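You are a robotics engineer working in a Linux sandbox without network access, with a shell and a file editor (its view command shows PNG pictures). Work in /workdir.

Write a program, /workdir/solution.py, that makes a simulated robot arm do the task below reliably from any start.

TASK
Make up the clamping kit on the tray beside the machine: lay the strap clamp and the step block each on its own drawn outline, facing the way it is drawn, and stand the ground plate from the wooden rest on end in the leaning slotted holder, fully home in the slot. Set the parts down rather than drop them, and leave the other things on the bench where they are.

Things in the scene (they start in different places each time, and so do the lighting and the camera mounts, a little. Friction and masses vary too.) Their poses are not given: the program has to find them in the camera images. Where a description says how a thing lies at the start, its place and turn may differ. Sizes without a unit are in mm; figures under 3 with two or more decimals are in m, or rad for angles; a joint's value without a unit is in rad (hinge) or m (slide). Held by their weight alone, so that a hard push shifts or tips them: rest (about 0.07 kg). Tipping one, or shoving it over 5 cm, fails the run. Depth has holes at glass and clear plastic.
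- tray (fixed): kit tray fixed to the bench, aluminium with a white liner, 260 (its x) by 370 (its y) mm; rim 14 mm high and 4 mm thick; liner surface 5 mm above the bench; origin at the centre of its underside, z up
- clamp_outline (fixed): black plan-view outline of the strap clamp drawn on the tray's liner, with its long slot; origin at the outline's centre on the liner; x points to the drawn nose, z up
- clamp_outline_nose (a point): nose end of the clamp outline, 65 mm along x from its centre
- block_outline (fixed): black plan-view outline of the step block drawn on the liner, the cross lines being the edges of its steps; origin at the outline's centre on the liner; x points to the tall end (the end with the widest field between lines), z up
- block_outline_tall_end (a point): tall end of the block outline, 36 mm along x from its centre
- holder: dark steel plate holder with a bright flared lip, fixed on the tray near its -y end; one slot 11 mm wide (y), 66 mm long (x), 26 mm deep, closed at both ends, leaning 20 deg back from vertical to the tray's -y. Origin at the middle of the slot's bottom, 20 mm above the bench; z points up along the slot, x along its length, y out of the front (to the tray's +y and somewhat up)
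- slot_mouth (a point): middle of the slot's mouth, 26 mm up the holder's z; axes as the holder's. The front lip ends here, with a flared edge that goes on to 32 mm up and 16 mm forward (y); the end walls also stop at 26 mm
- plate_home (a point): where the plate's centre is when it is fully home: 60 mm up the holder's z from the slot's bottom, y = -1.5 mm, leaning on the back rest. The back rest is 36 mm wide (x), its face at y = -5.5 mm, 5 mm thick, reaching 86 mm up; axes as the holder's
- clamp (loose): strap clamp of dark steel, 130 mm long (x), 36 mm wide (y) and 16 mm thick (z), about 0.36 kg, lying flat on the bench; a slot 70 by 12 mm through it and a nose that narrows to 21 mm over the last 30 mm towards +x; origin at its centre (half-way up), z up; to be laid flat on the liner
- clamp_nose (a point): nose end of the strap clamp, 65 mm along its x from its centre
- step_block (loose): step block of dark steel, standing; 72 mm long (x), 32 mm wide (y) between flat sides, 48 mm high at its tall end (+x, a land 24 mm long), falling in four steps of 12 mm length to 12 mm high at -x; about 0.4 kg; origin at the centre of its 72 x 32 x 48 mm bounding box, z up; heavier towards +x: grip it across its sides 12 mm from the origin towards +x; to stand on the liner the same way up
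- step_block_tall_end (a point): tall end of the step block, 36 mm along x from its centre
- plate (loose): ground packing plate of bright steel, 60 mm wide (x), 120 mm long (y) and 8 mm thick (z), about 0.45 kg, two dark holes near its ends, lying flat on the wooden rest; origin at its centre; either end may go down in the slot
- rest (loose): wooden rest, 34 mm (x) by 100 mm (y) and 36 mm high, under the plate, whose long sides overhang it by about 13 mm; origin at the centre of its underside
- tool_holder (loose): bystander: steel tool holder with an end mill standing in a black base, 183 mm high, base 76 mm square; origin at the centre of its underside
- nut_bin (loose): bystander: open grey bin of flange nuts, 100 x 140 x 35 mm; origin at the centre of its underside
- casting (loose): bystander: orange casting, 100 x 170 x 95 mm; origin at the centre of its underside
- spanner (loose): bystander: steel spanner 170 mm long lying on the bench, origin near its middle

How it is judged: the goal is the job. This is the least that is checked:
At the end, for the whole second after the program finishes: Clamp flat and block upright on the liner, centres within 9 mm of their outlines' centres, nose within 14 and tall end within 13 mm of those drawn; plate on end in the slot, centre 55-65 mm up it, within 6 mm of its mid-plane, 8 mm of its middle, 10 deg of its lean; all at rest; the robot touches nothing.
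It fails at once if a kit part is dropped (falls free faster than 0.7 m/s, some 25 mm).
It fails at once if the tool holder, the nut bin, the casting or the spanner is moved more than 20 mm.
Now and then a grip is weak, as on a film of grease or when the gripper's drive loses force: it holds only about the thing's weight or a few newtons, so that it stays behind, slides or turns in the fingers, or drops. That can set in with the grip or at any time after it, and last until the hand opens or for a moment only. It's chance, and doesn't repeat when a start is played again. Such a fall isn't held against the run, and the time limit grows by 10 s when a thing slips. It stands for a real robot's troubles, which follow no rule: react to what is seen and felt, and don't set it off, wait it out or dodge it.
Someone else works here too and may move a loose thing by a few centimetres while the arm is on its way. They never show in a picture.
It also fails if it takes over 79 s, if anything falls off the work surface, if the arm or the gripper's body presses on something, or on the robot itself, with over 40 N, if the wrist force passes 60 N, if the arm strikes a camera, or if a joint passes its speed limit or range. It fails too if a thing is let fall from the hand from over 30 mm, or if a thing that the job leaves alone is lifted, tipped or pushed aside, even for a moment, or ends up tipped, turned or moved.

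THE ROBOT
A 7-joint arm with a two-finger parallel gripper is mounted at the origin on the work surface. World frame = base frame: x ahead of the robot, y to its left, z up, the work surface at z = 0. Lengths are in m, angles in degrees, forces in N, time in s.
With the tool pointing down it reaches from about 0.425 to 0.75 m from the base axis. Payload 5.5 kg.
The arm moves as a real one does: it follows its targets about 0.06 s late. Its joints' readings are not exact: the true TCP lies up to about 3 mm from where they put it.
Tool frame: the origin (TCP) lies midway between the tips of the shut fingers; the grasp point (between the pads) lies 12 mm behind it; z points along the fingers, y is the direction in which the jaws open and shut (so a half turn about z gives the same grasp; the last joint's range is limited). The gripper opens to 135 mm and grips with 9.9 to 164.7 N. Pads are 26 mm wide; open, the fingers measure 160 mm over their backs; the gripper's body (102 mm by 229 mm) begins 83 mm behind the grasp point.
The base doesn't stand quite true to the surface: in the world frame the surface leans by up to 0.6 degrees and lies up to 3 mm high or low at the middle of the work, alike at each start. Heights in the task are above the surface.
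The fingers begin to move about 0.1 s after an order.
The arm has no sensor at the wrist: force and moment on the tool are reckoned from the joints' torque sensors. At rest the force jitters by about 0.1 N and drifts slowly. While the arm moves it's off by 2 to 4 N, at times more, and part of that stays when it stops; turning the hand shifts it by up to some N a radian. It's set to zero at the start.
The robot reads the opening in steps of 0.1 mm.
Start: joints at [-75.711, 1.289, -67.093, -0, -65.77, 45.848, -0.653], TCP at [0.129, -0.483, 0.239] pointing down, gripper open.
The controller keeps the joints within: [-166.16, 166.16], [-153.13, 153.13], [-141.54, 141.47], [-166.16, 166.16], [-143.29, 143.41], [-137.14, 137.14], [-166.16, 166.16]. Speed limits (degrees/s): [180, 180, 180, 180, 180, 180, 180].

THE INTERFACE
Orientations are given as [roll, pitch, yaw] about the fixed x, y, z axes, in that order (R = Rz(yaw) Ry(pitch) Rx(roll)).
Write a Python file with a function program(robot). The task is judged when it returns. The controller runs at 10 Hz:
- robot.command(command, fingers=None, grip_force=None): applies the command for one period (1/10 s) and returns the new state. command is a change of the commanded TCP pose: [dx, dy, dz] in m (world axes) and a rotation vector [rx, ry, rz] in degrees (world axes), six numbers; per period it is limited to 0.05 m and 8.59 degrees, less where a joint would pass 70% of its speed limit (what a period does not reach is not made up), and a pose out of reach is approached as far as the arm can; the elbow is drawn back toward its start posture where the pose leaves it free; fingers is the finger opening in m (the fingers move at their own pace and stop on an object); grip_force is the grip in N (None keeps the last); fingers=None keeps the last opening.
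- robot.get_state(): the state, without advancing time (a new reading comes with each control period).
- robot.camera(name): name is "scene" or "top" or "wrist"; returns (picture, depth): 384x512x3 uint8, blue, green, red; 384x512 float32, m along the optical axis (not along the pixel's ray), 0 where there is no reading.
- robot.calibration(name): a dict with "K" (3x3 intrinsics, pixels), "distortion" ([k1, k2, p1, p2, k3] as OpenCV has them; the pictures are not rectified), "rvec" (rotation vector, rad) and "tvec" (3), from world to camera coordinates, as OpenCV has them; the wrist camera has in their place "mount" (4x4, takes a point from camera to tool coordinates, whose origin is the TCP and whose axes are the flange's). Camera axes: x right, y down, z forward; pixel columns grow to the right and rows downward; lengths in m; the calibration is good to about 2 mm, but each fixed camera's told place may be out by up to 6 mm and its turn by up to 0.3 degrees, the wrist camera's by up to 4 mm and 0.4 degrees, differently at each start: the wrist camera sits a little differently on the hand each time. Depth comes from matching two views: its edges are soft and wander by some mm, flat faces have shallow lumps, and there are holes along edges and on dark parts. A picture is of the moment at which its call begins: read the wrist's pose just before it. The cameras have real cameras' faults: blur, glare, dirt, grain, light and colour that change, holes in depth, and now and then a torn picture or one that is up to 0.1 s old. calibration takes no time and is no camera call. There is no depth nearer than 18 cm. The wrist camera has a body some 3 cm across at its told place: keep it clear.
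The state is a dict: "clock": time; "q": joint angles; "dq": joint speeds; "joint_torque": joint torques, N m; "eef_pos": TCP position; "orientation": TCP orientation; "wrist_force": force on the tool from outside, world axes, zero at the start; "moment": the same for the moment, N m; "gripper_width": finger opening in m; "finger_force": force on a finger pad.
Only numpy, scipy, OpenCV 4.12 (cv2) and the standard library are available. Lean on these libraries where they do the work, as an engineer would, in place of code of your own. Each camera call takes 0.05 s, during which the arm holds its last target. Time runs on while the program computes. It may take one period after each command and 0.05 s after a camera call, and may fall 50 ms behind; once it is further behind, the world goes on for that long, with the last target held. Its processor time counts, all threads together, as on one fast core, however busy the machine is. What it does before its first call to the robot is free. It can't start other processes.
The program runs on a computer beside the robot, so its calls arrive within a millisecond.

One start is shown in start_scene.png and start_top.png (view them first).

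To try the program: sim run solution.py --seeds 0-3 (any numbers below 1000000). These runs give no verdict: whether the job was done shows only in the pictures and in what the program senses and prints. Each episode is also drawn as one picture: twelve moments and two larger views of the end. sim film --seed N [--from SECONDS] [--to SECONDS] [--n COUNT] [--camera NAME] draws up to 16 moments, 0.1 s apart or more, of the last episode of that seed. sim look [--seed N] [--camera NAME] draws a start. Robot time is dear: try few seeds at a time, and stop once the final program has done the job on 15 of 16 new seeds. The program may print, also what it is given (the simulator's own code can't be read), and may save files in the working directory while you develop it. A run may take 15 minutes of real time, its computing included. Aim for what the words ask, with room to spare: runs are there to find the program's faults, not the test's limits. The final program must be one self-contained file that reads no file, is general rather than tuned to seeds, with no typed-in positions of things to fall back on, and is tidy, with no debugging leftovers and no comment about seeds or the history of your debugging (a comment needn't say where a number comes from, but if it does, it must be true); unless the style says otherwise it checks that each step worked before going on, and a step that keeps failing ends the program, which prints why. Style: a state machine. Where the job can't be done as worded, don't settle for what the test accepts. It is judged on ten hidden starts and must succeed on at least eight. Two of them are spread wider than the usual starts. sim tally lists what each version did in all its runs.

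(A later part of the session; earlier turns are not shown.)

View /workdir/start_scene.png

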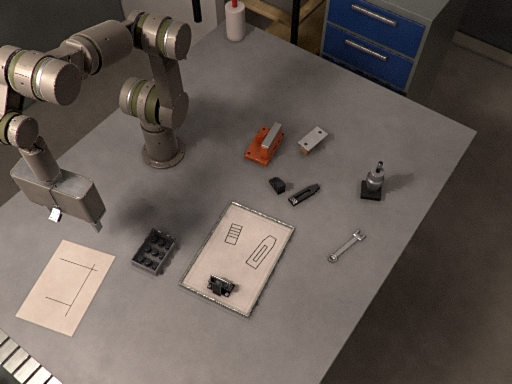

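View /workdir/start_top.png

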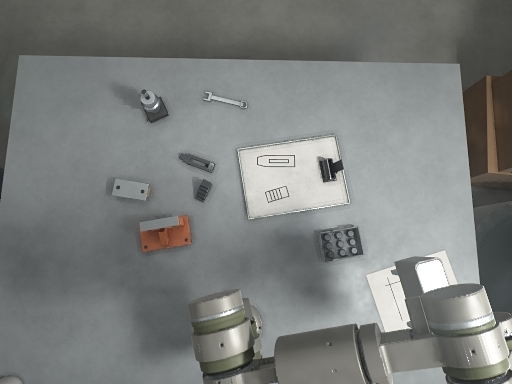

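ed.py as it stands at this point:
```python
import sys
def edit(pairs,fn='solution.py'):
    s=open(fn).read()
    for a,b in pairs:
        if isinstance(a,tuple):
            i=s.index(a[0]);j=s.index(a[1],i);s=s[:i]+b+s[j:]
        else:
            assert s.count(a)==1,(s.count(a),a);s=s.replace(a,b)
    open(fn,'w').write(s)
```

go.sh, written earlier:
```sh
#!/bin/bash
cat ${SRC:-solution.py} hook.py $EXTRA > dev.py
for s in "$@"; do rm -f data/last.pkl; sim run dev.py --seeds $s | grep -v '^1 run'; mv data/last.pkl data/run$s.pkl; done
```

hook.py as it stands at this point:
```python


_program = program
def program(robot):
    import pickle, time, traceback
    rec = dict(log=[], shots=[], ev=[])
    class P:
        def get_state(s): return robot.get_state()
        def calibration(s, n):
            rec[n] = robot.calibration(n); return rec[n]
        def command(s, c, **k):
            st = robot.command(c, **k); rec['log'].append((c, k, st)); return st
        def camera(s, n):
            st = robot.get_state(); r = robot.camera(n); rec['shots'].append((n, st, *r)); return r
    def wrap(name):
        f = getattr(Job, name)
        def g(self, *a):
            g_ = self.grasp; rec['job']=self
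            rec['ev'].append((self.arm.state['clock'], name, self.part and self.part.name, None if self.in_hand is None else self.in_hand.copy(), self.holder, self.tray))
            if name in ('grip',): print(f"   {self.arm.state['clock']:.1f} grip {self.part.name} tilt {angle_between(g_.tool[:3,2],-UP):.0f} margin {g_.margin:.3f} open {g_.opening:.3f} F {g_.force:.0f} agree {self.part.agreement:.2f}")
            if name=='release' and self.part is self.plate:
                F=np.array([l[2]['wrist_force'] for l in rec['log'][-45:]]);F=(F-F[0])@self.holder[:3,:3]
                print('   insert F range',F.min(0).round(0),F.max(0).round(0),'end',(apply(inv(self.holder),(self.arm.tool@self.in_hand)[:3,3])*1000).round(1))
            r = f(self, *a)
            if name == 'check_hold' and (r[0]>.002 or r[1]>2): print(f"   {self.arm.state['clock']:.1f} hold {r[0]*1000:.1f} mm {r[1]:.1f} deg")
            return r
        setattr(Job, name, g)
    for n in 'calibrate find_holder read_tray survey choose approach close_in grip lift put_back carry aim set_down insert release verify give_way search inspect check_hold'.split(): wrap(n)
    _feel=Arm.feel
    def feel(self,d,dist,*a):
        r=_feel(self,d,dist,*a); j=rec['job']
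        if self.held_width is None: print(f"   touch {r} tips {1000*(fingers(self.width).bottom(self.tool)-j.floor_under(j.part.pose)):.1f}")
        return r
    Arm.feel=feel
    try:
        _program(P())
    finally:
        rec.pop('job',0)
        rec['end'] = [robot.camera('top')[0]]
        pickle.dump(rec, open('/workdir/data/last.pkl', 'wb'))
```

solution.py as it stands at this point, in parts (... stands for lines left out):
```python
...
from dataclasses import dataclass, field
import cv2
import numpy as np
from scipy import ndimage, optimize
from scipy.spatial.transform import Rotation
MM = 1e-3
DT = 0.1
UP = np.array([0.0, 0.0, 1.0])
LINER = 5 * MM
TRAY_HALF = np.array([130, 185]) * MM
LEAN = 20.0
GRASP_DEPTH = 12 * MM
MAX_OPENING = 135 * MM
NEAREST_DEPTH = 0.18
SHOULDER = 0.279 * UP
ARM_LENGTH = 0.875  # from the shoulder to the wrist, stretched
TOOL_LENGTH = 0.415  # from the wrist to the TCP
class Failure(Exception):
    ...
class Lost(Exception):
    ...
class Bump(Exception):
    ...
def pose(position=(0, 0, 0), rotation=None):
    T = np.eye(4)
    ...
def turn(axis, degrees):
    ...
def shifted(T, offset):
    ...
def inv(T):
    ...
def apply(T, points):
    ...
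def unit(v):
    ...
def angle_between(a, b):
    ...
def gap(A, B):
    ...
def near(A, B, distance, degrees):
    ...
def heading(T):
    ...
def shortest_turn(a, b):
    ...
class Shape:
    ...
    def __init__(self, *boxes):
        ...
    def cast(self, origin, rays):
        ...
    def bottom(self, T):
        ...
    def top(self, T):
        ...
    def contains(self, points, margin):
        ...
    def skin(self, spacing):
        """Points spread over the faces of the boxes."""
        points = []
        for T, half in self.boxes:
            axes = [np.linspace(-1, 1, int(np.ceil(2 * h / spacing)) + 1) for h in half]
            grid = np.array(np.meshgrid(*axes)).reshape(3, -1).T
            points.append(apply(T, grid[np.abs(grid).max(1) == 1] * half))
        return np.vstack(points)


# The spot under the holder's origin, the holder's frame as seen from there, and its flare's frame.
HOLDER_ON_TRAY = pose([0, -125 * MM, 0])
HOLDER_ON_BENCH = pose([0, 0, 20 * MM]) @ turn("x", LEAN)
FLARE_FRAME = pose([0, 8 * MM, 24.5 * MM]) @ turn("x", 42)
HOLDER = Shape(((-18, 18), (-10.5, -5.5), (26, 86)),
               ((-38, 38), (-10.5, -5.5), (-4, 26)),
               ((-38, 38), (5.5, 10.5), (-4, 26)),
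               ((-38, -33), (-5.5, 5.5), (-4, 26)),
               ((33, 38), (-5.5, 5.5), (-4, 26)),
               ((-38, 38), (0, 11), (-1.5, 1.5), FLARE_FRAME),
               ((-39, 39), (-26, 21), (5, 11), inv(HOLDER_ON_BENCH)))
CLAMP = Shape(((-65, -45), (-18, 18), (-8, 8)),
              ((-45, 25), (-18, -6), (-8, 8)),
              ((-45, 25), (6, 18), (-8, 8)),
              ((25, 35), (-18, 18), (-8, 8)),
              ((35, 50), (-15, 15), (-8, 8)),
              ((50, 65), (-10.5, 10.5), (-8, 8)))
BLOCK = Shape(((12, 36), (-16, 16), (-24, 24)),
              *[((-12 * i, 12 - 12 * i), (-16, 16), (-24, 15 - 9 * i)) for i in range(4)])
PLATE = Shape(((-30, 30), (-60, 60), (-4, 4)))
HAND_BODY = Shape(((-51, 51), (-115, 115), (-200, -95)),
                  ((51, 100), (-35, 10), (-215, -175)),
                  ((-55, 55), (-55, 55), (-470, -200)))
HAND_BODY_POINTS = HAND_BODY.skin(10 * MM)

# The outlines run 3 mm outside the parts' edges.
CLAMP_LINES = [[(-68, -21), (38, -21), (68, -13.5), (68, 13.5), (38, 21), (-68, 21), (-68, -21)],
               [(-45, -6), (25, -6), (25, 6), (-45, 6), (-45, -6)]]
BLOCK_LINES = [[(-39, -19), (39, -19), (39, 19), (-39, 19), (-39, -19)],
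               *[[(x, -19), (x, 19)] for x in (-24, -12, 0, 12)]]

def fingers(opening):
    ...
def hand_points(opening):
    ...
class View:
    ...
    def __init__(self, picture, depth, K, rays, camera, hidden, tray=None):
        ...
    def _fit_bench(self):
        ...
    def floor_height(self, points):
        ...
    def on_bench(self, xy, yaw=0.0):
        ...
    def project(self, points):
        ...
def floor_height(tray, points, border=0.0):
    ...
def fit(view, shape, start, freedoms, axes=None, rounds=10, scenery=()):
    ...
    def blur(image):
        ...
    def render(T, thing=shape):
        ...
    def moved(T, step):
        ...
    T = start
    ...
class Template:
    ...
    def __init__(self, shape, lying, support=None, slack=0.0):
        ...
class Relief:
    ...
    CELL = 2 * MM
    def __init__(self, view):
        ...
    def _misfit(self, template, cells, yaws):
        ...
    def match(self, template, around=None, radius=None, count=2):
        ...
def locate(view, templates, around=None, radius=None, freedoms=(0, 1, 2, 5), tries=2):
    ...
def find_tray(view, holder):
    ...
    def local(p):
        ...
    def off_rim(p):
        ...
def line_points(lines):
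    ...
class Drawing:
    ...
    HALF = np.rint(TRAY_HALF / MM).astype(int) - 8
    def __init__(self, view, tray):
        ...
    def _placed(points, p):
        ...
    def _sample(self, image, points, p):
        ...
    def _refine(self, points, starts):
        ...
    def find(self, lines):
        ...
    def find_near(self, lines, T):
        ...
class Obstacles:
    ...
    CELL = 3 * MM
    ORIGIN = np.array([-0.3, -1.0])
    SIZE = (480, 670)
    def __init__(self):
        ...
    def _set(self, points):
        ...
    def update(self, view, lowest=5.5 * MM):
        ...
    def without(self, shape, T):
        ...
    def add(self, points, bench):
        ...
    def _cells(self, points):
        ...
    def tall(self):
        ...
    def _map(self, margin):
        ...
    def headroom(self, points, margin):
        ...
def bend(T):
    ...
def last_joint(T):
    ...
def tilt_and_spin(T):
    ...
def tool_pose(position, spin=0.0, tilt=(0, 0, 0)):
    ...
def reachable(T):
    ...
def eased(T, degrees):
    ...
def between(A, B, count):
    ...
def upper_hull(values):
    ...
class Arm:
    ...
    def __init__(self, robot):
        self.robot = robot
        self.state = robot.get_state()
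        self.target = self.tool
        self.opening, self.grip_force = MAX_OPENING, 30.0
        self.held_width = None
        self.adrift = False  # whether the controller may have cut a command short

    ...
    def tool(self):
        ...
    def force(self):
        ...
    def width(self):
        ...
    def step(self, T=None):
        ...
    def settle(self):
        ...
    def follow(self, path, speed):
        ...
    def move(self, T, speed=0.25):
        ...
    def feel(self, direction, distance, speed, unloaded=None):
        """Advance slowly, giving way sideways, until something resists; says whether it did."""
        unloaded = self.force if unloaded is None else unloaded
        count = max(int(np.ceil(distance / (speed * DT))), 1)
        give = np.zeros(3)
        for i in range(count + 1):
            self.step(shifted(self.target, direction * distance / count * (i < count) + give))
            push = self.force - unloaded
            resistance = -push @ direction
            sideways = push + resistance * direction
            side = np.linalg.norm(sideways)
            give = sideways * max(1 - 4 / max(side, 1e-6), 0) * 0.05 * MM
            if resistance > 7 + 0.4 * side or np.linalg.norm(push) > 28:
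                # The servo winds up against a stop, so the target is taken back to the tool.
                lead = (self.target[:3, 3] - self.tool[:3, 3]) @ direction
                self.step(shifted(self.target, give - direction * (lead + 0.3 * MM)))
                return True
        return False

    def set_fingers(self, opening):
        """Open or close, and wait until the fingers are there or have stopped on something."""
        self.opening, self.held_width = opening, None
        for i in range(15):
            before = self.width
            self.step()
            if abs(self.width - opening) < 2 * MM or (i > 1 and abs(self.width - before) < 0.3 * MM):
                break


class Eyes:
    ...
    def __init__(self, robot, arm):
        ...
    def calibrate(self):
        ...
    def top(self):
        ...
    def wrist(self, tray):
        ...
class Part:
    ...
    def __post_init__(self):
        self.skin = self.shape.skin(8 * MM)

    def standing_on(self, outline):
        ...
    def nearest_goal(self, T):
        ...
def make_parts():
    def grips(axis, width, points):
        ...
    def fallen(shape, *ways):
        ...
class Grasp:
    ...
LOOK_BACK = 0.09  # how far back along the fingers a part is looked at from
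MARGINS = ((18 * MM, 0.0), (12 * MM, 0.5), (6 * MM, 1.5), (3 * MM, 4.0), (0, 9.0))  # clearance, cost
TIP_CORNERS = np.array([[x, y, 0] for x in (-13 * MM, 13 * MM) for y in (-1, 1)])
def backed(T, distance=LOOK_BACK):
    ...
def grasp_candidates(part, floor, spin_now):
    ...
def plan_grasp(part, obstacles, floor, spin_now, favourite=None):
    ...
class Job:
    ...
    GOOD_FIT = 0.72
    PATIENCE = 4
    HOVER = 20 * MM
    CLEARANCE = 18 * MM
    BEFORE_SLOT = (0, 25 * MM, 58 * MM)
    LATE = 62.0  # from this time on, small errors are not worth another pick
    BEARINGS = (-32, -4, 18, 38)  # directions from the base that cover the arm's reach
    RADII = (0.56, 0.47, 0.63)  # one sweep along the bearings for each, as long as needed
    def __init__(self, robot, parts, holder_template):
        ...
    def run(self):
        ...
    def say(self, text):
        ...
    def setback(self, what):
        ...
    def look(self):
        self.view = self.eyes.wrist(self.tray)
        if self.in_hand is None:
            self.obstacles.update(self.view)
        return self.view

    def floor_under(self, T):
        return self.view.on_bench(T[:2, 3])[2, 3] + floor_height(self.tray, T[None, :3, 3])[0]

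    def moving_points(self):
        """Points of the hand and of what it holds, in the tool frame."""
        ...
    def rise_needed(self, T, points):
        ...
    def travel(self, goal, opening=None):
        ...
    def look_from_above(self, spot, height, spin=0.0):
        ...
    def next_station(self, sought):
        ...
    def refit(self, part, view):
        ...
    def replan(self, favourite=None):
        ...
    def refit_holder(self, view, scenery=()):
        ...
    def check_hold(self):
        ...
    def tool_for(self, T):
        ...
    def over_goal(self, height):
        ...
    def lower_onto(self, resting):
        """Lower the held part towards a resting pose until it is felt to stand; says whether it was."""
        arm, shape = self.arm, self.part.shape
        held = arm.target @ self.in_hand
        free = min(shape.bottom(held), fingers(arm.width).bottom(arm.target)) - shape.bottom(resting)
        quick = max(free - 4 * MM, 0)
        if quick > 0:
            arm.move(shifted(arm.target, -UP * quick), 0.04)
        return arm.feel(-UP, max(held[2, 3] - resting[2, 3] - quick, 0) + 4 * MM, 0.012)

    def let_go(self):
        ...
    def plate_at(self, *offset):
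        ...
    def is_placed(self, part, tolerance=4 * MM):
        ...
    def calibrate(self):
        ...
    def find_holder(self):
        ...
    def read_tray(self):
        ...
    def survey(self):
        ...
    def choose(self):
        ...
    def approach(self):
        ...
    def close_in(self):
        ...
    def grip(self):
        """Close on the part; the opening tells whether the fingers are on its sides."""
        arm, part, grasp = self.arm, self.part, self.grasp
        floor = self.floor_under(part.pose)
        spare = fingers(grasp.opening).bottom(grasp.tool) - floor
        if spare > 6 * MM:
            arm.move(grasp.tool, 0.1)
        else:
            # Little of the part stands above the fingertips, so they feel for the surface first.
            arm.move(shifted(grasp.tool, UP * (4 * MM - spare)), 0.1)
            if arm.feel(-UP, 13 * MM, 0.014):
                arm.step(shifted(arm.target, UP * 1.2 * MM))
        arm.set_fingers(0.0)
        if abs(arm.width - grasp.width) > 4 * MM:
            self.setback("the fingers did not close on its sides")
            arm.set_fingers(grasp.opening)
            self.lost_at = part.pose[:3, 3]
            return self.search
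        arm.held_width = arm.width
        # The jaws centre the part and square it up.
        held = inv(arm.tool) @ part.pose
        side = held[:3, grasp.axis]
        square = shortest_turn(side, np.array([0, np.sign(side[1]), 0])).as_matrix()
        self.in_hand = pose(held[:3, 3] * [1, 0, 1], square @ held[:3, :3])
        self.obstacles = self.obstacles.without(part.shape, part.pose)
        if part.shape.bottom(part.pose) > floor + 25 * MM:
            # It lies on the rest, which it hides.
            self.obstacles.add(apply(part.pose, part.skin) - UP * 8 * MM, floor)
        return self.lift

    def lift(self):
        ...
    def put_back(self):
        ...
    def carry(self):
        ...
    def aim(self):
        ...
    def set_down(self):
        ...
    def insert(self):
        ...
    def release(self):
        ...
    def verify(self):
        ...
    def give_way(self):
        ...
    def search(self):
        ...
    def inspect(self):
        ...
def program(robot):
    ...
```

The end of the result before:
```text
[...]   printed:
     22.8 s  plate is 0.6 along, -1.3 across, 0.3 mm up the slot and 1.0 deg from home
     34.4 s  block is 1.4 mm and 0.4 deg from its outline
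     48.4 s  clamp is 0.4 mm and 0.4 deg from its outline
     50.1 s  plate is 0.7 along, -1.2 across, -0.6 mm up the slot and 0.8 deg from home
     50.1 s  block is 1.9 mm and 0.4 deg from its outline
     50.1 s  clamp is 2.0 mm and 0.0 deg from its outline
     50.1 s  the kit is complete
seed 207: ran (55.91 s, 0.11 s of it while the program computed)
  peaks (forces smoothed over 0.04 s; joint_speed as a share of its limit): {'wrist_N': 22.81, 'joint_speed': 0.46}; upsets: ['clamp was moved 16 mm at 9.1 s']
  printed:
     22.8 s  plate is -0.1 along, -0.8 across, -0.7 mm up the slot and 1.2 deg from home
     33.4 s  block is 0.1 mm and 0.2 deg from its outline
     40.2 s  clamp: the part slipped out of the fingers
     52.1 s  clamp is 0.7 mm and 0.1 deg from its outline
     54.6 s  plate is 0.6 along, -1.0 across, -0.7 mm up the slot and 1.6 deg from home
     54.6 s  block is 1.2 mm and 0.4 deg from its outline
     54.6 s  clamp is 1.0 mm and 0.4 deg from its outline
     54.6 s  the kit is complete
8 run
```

```bash
cd /workdir; python3 - <<'E'
s=open('hook.py').read()
s=s.replace("st = robot.command(c, **k); rec['log'].append((c, k, st)); return st","""st = robot.command(c, **k); rec['log'].append((c, k, st))
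            if rec['ev'] and rec['ev'][-1][2]=='clamp' and rec['ev'][-1][1] in ('check_hold','release','set_down') and st['eef_pos'][2]<.02 and TRACE: print(f"{st['clock']:.2f}",rec['ev'][-1][1],np.round(np.array(c[:3])*1000,1),np.round(st['eef_pos']*1000,1),np.round(st['wrist_force'],1),round(st['gripper_width']*1000,1),round(st['finger_force'],1))
            return st""").replace("_program = program","_program = program\nTRACE=True")
open('hook.py','w').write(s)
E
./go.sh 204; sim film --seed 201 --from 41 --to 42.2 --n 8 --camera wrist
```

```text
seed 204: stopped at 29.03 s: the force at the wrist passed 60 N (29.03 s, 0.56 s of it while the program computed)
  peaks (forces smoothed over 0.04 s; joint_speed as a share of its limit): {'wrist_N': 62.22, 'joint_speed': 0.53}
  printed:
       11.1 grip block tilt 0 margin 0.018 open 0.056 F 28 agree 1.00
     18.8 s  block is 0.9 mm and 0.4 deg from its outline
       21.5 grip clamp tilt 0 margin 0.006 open 0.060 F 42 agree 1.00
       touch True tips 0.6
    28.06 check_hold [ 0.  0. -2.] [ 413.5 -180.3   17.4] [ 1.1 -0.3 -3.1] 35.8 42.0
    28.16 check_hold [ 0.   0.  -1.2] [ 413.2 -180.2   15.1] [ 0.8 -1.  -2.8] 35.8 42.0
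    28.26 check_hold [ 0.   0.  -0.4] [ 413.1 -180.1   13.9] [ 0.6 -1.2 -2.9] 35.8 42.0
    28.36 check_hold [ 0.   0.  -1.1] [ 413.1 -180.1   12.9] [ 0.3 -1.  -2.5] 35.8 42.0
    28.46 check_hold [ 0.   0.  -1.1] [ 413.  -180.1   11.6] [ 0.3 -0.7 -2.7] 35.8 42.0
    28.56 check_hold [ 0.   0.  -1.1] [ 413.  -180.1   10.4] [ 0.3 -1.  -2.3] 35.8 42.0
    28.66 check_hold [ 0.   0.  -1.1] [ 412.9 -180.3    9.2] [ 0.  -0.7 -2.4] 35.8 42.0
    28.76 check_hold [ 0.   0.  -1.1] [ 413.  -180.5    9. ] [-4.5  4.4 21.1] 35.8 45.3
    28.86 check_hold [-0.1  0.1  2.4] [ 413.  -180.5    9. ] [-5.7  4.9 24.4] 35.8 46.4
    28.96 release [0. 0. 0.] [ 413.  -180.5    9. ] [-5.7  4.9 24.3] 35.8 46.4
seed 204 drawn, picture: /workdir/pics/film_49_204.png
picture: /workdir/pics/part_1_201.png
mv: cannot stat 'data/last.pkl': No such file or directory
```

```bash
cd /workdir; python3 - <<'E'
from ed import edit
edit([
("    def set_fingers(",'''    def ease_off(self, rise):
        """Rise a little by the joints' readings; friction holds the arm still for the first few mm.

        Fingertips that press on a surface jam when they move, so this comes before they do.
        """
        start = self.tool[2, 3]
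        for i in range(14):
            self.step(shifted(self.target, UP * (2.0 if i == 0 else 0.9) * MM))
            if self.tool[2, 3] > start + rise:
                break
        self.step(shifted(self.target, UP * (self.tool - self.target)[2, 3]))

    def set_fingers('''),
("""            if arm.feel(-UP, 13 * MM, 0.014):
                arm.step(shifted(arm.target, UP * 1.2 * MM))
""","""            arm.feel(-UP, 13 * MM, 0.014)
            arm.ease_off(0.5 * MM if part is self.plate else 1.5 * MM)
"""),
("""        return arm.feel(-UP, max(held[2, 3] - resting[2, 3] - quick, 0) + 4 * MM, 0.012)
""","""        felt = arm.feel(-UP, max(held[2, 3] - resting[2, 3] - quick, 0) + 4 * MM, 0.012)
        if fingers(arm.width).bottom(arm.tool) < self.floor_under(resting) + 6 * MM:
            arm.ease_off(0.4 * MM)
        return felt
"""),
])
s=open('hook.py').read()
s=s.replace("rec['ev'][-1][2]=='clamp' and rec['ev'][-1][1] in ('check_hold','release','set_down')","rec['ev'][-1][2]!='block' and rec['ev'][-1][1] in ('check_hold','release','set_down','grip')")
open('hook.py','w').write(s)
E
echo '{"plate":25}' > inject.json; EXTRA=inject.py ./go.sh 204
```

```text
seed 204: stopped at 51.03 s: the arm or the gripper's body pressed on something with over 40 N (gripper body/arm wrist3 on holder_c4) (51.03 s, 1.05 s of it while the program computed)
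  peaks (forces smoothed over 0.04 s; joint_speed as a share of its limit): {'wrist_N': 39.75, 'joint_speed': 0.53}
  printed:
       11.1 grip block tilt 0 margin 0.018 open 0.056 F 28 agree 1.00
     19.0 s  block is 0.6 mm and 0.2 deg from its outline
       21.7 grip clamp tilt 0 margin 0.006 open 0.060 F 56 agree 1.00
    22.16 grip [ 0.1  0.  -6.1] [544.5  46.8  14.6] [-0.1  1.2  2.6] 60.0 0.0
    22.26 grip [ 0.   0.  -3.7] [544.1  46.7   9.1] [-0.4  0.5  1.5] 60.0 0.0
    22.36 grip [ 0.   0.  -1.2] [544.   46.7   6.5] [-0.5  0.5  0.9] 60.0 0.0
    22.46 grip [ 0.   0.  -1.3] [544.1  46.8   5.4] [-0.6  0.3  0.8] 60.0 0.0
    22.56 grip [ 0.   0.  -1.3] [544.2  46.8   4.2] [-0.7  0.3  0.6] 60.0 0.0
    22.66 grip [ 0.   0.  -1.3] [544.1  46.8   2.8] [-0.6 -0.7  0.9] 60.0 0.0
    22.76 grip [ 0.   0.  -1.3] [544.1  46.8   2.2] [-4.1 -1.5 15.8] 60.0 7.4
    22.86 grip [-0.  -0.   2.2] [544.2  46.8   2.2] [-4.  -1.5 16.1] 60.0 7.6
       touch True tips 0.7
    22.96 grip [0. 0. 2.] [544.1  46.8   2.2] [-4.  -1.5 16.3] 60.0 7.7
    23.06 grip [0.  0.  0.9] [544.1  46.8   2.2] [-4.  -1.5 16.2] 60.0 7.7
    23.16 grip [0.  0.  0.9] [544.1  46.8   2.2] [-4.  -1.5 16.2] 60.0 7.7
    23.26 grip [0.  0.  0.9] [544.1  46.8   2.1] [-4.  -1.5 16.2] 60.0 7.7
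    23.36 grip [0.  0.  0.9] [544.1  46.8   2.2] [-4.  -1.5 16.2] 60.0 7.7
    23.46 grip [0.  0.  0.9] [544.1  46.8   2.2] [-4.8 -1.4 11.3] 60.0 5.1
    23.56 grip [0.  0.  0.9] [544.2  46.8   2.3] [-1.5 -0.7  0.6] 60.0 0.2
    23.66 grip [0.  0.  0.9] [543.9  46.8   3.7] [-0.1 -0.8 -0.5] 60.0 0.0
    23.76 grip [0.  0.  0.9] [543.3  46.7   6.6] [-0.4 -0.6 -0.8] 60.0 0.0
    23.86 grip [ 0.  0. -5.] [543.6  46.7   7.9] [-0.6 -1.  -0. ] 60.0 0.0
    23.96 grip [0. 0. 0.] [543.6  46.7   7.8] [-0.9 -1.  -0.5] 60.0 0.0
    24.06 grip [0. 0. 0.] [543.6  46.7   7.9] [-0.9 -0.9 -0.3] 47.5 0.0
    24.16 grip [0. 0. 0.] [543.6  46.7   7.8] [-2.1 -0.5  1.4] 35.6 56.0
    24.26 grip [0. 0. 0.] [543.6  46.7   7.8] [-1.  -0.9 -1.7] 35.6 56.0
    29.41 check_hold [ 0.   0.  -0.4] [ 410.3 -192.4   19.6] [-1.6 -0.3 -3.8] 35.6 56.0
    29.51 check_hold [ 0.   0.  -1.1] [ 410.3 -192.4   18.6] [-1.4 -0.  -3.7] 35.6 56.0
    29.61 check_hold [ 0.   0.  -1.1] [ 410.3 -192.4   17.3] [-1.8  0.  -3.7] 35.6 56.0
    29.71 check_hold [ 0.   0.  -1.1] [ 410.2 -192.4   16.1] [-1.8  0.1 -3.6] 35.6 56.0
    29.81 check_hold [ 0.   0.  -1.1] [ 410.2 -192.4   14.9] [-1.2 -0.3 -3.5] 35.6 56.0
    29.91 check_hold [ 0.   0.  -1.1] [ 410.5 -192.5   14.8] [-4.5  1.5 17.6] 35.6 56.0
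    30.01 check_hold [0.  0.  2.4] [ 410.7 -192.6   14.8] [-3.9  1.2 17.1] 35.6 56.0
    30.11 release [0. 0. 0.] [ 410.7 -192.6   14.8] [-3.9  1.2 17.1] 35.6 56.0
    30.21 release [0. 0. 0.] [ 410.7 -192.6   14.7] [-0.3 -0.7  0.4] 48.1 0.0
    30.31 release [0. 0. 0.] [ 410.6 -192.6   14.7] [-0.5 -0.4  0.5] 58.5 0.0
    30.41 release [0.  0.  3.7] [ 410.4 -193.1   14.7] [-0.5 -0.4  0.6] 59.9 0.0
    30.51 release [ 0.   0.  11.2] [ 410.3 -193.1   19.4] [ 0.5  0.1 -1.2] 60.0 0.0
     31.2 s  clamp is 0.8 mm and 0.4 deg from its outline
       41.8 grip plate tilt 20 margin 0.018 open 0.084 F 28 agree 1.00
       INJECT 46.2917 [ 0.459 -0.193  0.125]
     46.8 s  plate: the part slipped out of the fingers
seed 204 drawn, picture: /workdir/pics/film_50_204.png
mv: cannot stat 'data/last.pkl': No such file or directory
```

```bash
cd /workdir; sim film --seed 204 --from 47 --to 51.1 --n 8 --camera wrist; cp pics/$(ls -t pics | head -1) m1.png; sim film --seed 204 --from 31 --to 51.1 --n 16 --camera scene; cp pics/$(ls -t pics | head -1) m2.png
```

View /workdir/m1.png

View /workdir/m2.png

```text
picture: /workdir/pics/part_2_204.png
picture: /workdir/pics/part_3_204.png
```

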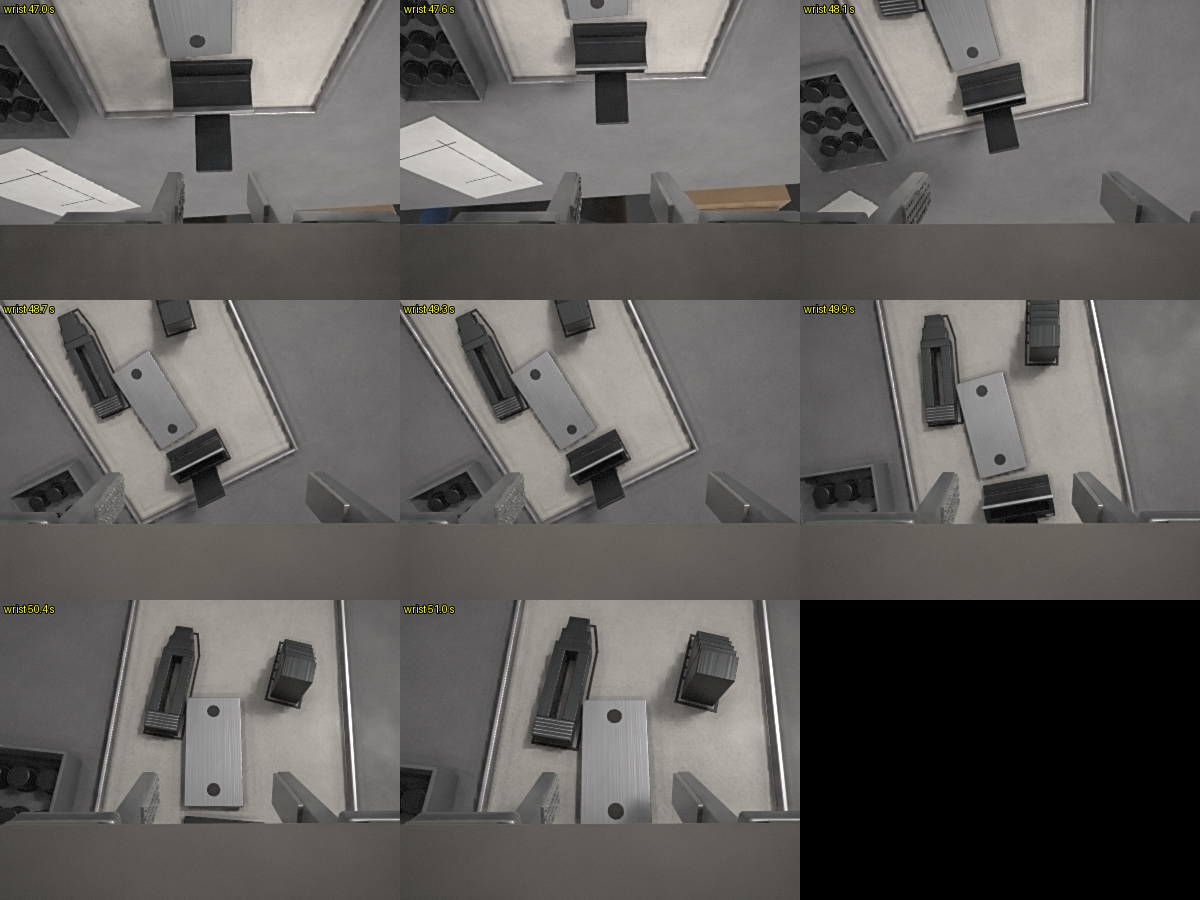

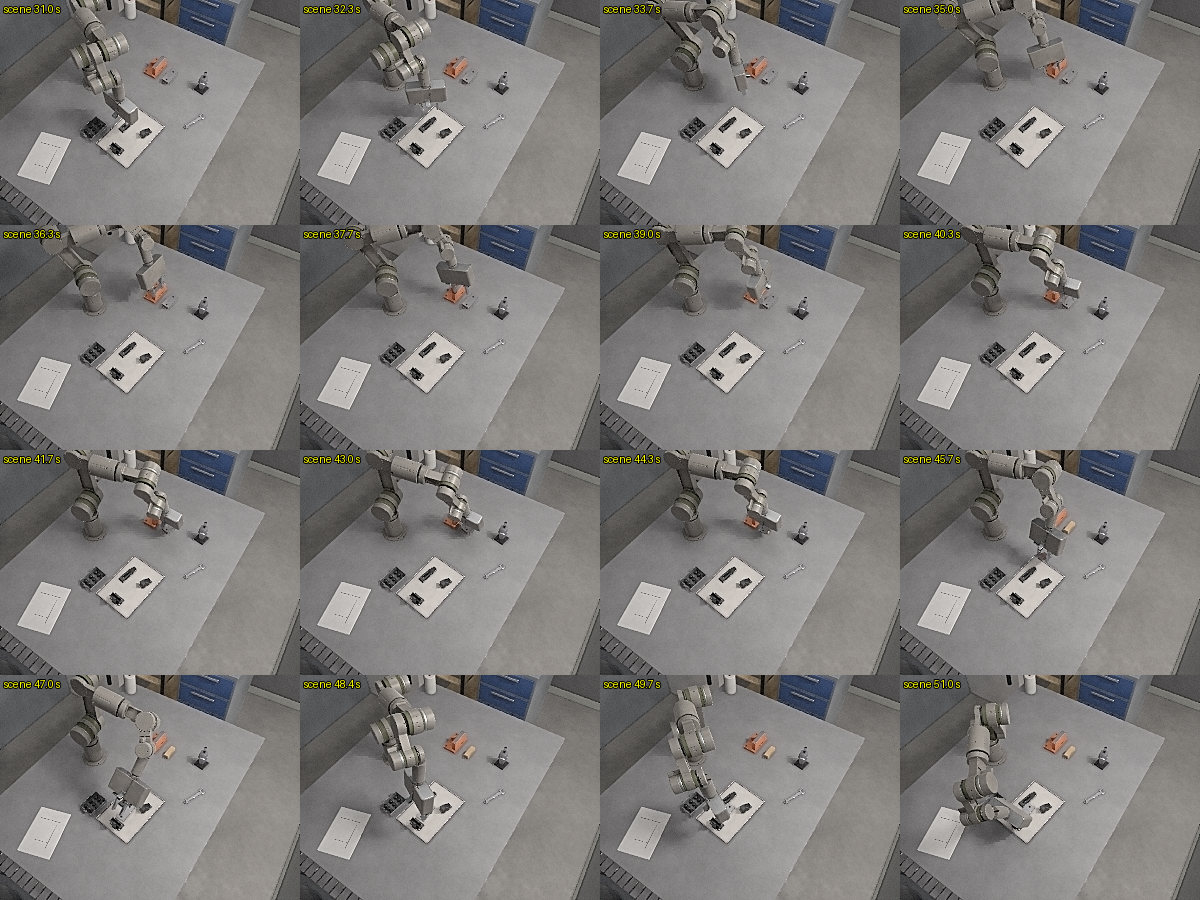

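```bash
cd /workdir; python3 - <<'E'
from ed import edit
edit([
(("    def ease_off(","    def set_fingers("),'''    def ease_off(self, rise):
        """Rise just clear of a surface, for fingertips that press on it jam when they move.

        Friction holds the arm still for the first few mm of command, until the force lets up.
        """
        height, pressing = self.tool[2, 3], self.force[2]
        for i in range(14):
            self.step(shifted(self.target, UP * (2.5 if i == 0 else 1.0) * MM))
            if self.tool[2, 3] > height + 0.25 * MM or self.force[2] < min(pressing - 5, self.unloaded[2] + 3):
                break
        self.step(shifted(self.target, UP * (height + rise - self.target[2, 3])))

'''.replace("            if self.tool[2, 3] > height + 0.25 * MM or self.force[2] < min(pressing - 5, self.unloaded[2] + 3):\n","            relieved = self.force[2] < min(pressing - 5, self.unloaded[2] + 3)\n            if relieved or self.tool[2, 3] > height + 0.25 * MM:\n")),
("        unloaded = self.force if unloaded is None else unloaded\n","        self.unloaded = self.force if unloaded is None else unloaded\n"),
("            push = self.force - unloaded\n","            push = self.force - self.unloaded\n"),
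("        self.adrift = False  # whether","        self.unloaded = self.force  # the force reading before the last contact\n        self.adrift = False  # whether"),
("arm.ease_off(0.5 * MM if part is self.plate else 1.5 * MM)","arm.ease_off(1 * MM if part is self.plate else 2.5 * MM)"),
("arm.ease_off(0.4 * MM)","arm.ease_off(1.5 * MM)"),
("""            self.obstacles.update(self.view)
        return self.view
""","""            self.obstacles.update(self.view)
            if self.overview is not None:
                # Thin walls hardly show in depth, so what is known of them is put back in.
                known = [apply(self.holder, HOLDER_POINTS), apply(self.tray, RIM_POINTS)]
                known += [apply(part.pose, part.skin) for part in self.parts if part.done]
                self.obstacles.add(np.vstack(known), self.tray[2, 3])
        return self.view
"""),
("HAND_BODY_POINTS = HAND_BODY.skin(10 * MM)\n","""RIM = Shape(*[((side * 126, side * 130), (-185, 185), (12, 14)) for side in (-1, 1)],
            *[((-130, 130), (side * 181, side * 185), (12, 14)) for side in (-1, 1)])
HAND_BODY_POINTS, HOLDER_POINTS, RIM_POINTS = HAND_BODY.skin(10 * MM), HOLDER.skin(3 * MM), RIM.skin(3 * MM)
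"""),
("self.skin = self.shape.skin(8 * MM)","self.skin = self.shape.skin(6 * MM)"),
])
s=open('hook.py').read()
s=s.replace("    _feel=Arm.feel","""    _rp=Job.replan
    def rp(self,*a):
        g=_rp(self,*a)
        if TRACE: print(f"   {self.arm.state['clock']:.1f} plan {self.part.name}",g and (g.tool[:3,3].round(3),round(angle_between(g.tool[:3,2],-UP)),round(last_joint(g.tool)),round(g.margin*1000)))
        return g
    Job.replan=rp
    _feel=Arm.feel""")
open('hook.py','w').write(s)
E
EXTRA=inject.py ./go.sh 204
```

```text
seed 204: ran (66.33 s, 1.02 s of it while the program computed)
  peaks (forces smoothed over 0.04 s; joint_speed as a share of its limit): {'wrist_N': 17.72, 'joint_speed': 0.49}
  printed:
       7.9 plan plate (array([0.401, 0.282, 0.026]), 20, -122, 3)
       7.9 plan block (array([0.441, 0.088, 0.022]), 0, 75, 18)
       10.3 plan block (array([0.44 , 0.09 , 0.024]), 0, 76, 18)
       11.0 grip block tilt 0 margin 0.018 open 0.056 F 28 agree 1.00
     18.7 s  block is 0.8 mm and 0.1 deg from its outline
       18.7 plan plate (array([0.401, 0.282, 0.026]), 20, -122, 3)
       18.7 plan clamp (array([0.558, 0.056, 0.002]), 10, 140, 6)
       20.4 plan clamp (array([0.572, 0.069, 0.001]), 0, 150, 6)
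       21.4 plan clamp (array([0.571, 0.068, 0.001]), 0, 149, 6)
       22.2 grip clamp tilt 0 margin 0.006 open 0.060 F 42 agree 1.00
    22.68 grip [ 0.4  0.2 -6.1] [572.   69.4  13.7] [-0.4 -1.2  1.4] 60.0 0.0
    22.77 grip [ 0.2  0.1 -3.6] [572.2  69.4   8.6] [ 0.2 -0.6  1. ] 60.0 0.0
    22.88 grip [ 0.1  0.  -1.2] [572.3  69.4   6.2] [ 0.4 -0.6  1.2] 60.0 0.0
    22.98 grip [ 0.   0.  -1.3] [572.5  69.4   5.3] [ 0.3 -0.4  1.7] 60.0 0.0
    23.07 grip [ 0.   0.  -1.3] [572.6  69.4   4.1] [ 0.3 -0.3  1.8] 60.0 0.0
    23.18 grip [ 0.   0.  -1.3] [572.6  68.8   2.8] [ 0.3 -0.1  1.3] 60.0 0.0
    23.27 grip [ 0.   0.  -1.3] [572.6  68.6   1.9] [-3.3  2.5 18.2] 60.0 9.0
    23.38 grip [-0.   0.   1.9] [572.6  68.6   1.9] [-3.4  2.7 15.2] 60.0 6.9
       touch True tips 0.4
    23.48 grip [0.  0.  2.5] [572.7  68.6   1.9] [-3.3  2.7 15.6] 60.0 7.1
    23.57 grip [0. 0. 1.] [572.6  68.6   1.9] [-3.3  2.7 15.6] 60.0 7.1
    23.68 grip [0. 0. 1.] [572.7  68.6   1.9] [-3.3  2.7 15.5] 60.0 7.1
    23.77 grip [0. 0. 1.] [572.7  68.6   1.9] [-3.3  2.7 15.5] 60.0 7.1
    23.88 grip [0. 0. 1.] [572.7  68.6   2. ] [-4.4  2.5  9.5] 60.0 4.0
    23.98 grip [0. 0. 1.] [572.9  68.6   2. ] [ 0.3 -0.1  1. ] 60.0 0.0
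    24.07 grip [ 0.   0.  -5.3] [573.1  68.6   2.2] [0.6 0.1 1.8] 60.0 0.0
    24.18 grip [0. 0. 0.] [573.1  68.6   2.2] [-0.1 -0.   1.6] 60.0 0.0
    24.27 grip [0. 0. 0.] [573.1  68.6   2.2] [-0.3  0.1  1.2] 47.5 0.0
    24.38 grip [0. 0. 0.] [572.3  68.3   2.2] [ 0.6  0.3 -2.9] 35.8 42.0
    24.48 grip [0. 0. 0.] [571.6  68.    2.5] [ 0.1  0.2 -2.5] 35.8 42.0
    29.32 check_hold [ 0.  0. -2.] [ 418.4 -156.6   17.2] [-1.3 -0.4 -3.7] 35.8 42.0
    29.43 check_hold [ 0.   0.  -1.2] [ 418.2 -156.5   14.9] [-1.8 -0.4 -3.9] 35.8 42.0
    29.52 check_hold [ 0.   0.  -0.4] [ 418.  -156.5   13.7] [-1.7  0.  -4. ] 35.8 42.0
    29.62 check_hold [ 0.   0.  -1.1] [ 418.  -156.5   12.8] [-1.9 -0.  -3.8] 35.8 42.0
    29.73 check_hold [ 0.   0.  -1.1] [ 418.  -156.4   11.4] [-2.  -0.1 -4. ] 35.8 42.0
    29.82 check_hold [ 0.   0.  -1.1] [ 418.  -156.4   10.2] [-1.3 -0.4 -3.8] 35.8 42.0
    29.93 check_hold [ 0.   0.  -1.1] [ 418.  -156.4    9.2] [-4.6  0.4 10.3] 35.8 42.0
    30.02 check_hold [0.  0.  1.6] [ 418.1 -156.5    9.2] [-2.3  0.1  7.4] 35.8 42.0
    30.12 check_hold [0.  0.  2.5] [ 418.2 -156.5    9.2] [-2.3  0.   7.4] 35.8 42.0
    30.23 check_hold [0. 0. 1.] [ 418.2 -156.5    9.2] [-2.3  0.1  7.4] 35.8 42.0
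    30.32 check_hold [0. 0. 1.] [ 418.1 -156.5    9.2] [-2.3  0.   7.4] 35.8 42.0
    30.43 check_hold [0. 0. 1.] [ 418.2 -156.5    9.2] [-2.3  0.   7.4] 35.8 42.0
    30.52 check_hold [0. 0. 1.] [ 418.3 -156.5    9.3] [-1.1 -0.1 -2.2] 35.8 42.0
    30.62 check_hold [ 0.   0.  -5.3] [ 417.9 -156.4    9.5] [ 0.1 -0.6 -3.2] 35.8 42.0
    30.73 release [0. 0. 0.] [ 418.  -156.4    9.5] [-0.3 -0.5 -3.3] 35.8 42.0
    30.82 release [0. 0. 0.] [ 418.  -156.4    9.5] [-0.7 -0.3  0.3] 48.2 0.0
    30.93 release [0. 0. 0.] [ 417.3 -156.2    9.5] [-0.9 -0.5  0.3] 58.5 0.0
    31.02 release [0.  0.  3.7] [ 416.6 -155.9   10.8] [-1.4 -0.5 -0.4] 59.9 0.0
    31.12 release [ 0.   0.1 11.2] [ 418.7 -156.7   19. ] [ 0.  -1.4 -0.1] 60.0 0.0
     31.8 s  clamp is 1.2 mm and 0.1 deg from its outline
       31.8 plan plate (array([0.401, 0.282, 0.026]), 20, -122, 3)
       36.9 plan plate (array([0.448, 0.318, 0.029]), 20, 106, 18)
       41.6 plan plate (array([0.45 , 0.315, 0.028]), 20, 104, 18)
       42.5 grip plate tilt 20 margin 0.018 open 0.084 F 28 agree 1.00
       INJECT 46.9667 [ 0.459 -0.194  0.126]
     47.5 s  plate: the part slipped out of the fingers
       49.8 plan plate (array([ 0.459, -0.266,  0.012]), 20, 49, 12)
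       51.4 plan plate (array([ 0.461, -0.265,  0.012]), 20, 49, 12)
       52.5 grip plate tilt 20 margin 0.012 open 0.084 F 51 agree 1.00
    52.98 grip [ 0.   1.7 -3.3] [ 460.6 -265.8   19. ] [ 0.6 -0.1  0.1] 84.0 0.0
    53.08 grip [ 0.   0.6 -1.1] [ 460.5 -264.7   16.8] [ 0.8  0.1 -0. ] 84.0 0.0
    53.17 grip [ 0.   0.  -1.3] [ 460.7 -264.6   16. ] [ 0.8 -0.  -0. ] 84.0 0.0
    53.27 grip [ 0.   0.  -1.3] [ 461.  -264.9   15.3] [ 0.9  0.2 -0. ] 84.0 0.0
    53.38 grip [ 0.   0.  -1.3] [ 461.2 -265.1   14.6] [0.8 0.7 0.2] 84.0 0.0
    53.48 grip [ 0.   0.  -1.3] [ 461.4 -265.3   13.8] [0.5 0.4 0.3] 84.0 0.0
    53.58 grip [ 0.   0.  -1.3] [ 461.6 -265.5   13.1] [0.3 0.7 0.3] 84.0 0.0
    53.67 grip [ 0.   0.  -1.3] [ 461.6 -265.5   12.6] [-2.2 -0.  12.9] 84.0 6.2
    53.77 grip [0.  0.  4.7] [ 461.6 -265.5   12.5] [-2.9  0.1 17.7] 84.0 8.7
       touch True tips 0.8
    53.88 grip [0.  0.  2.5] [ 461.6 -265.5   12.5] [-3.   0.1 17.6] 84.0 8.7
    53.98 grip [0. 0. 1.] [ 461.6 -265.5   12.5] [-3.   0.1 17.6] 84.0 8.7
    54.08 grip [0. 0. 1.] [ 461.7 -265.6   12.6] [-4.6  2.6 11.7] 84.0 5.7
    54.17 grip [0. 0. 1.] [ 461.7 -265.5   12.8] [-2.6  1.7  4.6] 84.0 2.2
    54.27 grip [ 0.   0.  -4.9] [ 461.7 -265.6   12.8] [-2.5  1.6  3.9] 84.0 1.9
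    54.38 grip [0. 0. 0.] [ 461.7 -265.6   12.8] [-2.5  1.5  3.8] 84.0 1.9
    54.48 grip [0. 0. 0.] [ 461.8 -265.7   12.8] [ 2.9 -0.5  2.9] 71.5 1.5
    54.58 grip [0. 0. 0.] [ 461.8 -265.7   13. ] [-0.7 -0.4 -3.8] 59.0 51.3
    54.67 grip [0. 0. 0.] [ 461.6 -265.4   13.4] [ 0.6 -0.7 -4.5] 59.0 51.2
       insert F range [-3. -2. -1.] [ 0.  1. 13.] end [-0.3  0.6 61.2]
     62.8 s  plate is -1.2 along, -1.1 across, -0.8 mm up the slot and 1.0 deg from home
     64.9 s  plate is -1.2 along, -1.1 across, -0.3 mm up the slot and 0.7 deg from home
     64.9 s  block is 0.1 mm and 0.1 deg from its outline
     64.9 s  clamp is 0.9 mm and 0.1 deg from its outline
     64.9 s  the kit is complete
seed 204 drawn, picture: /workdir/pics/film_51_204.png
```

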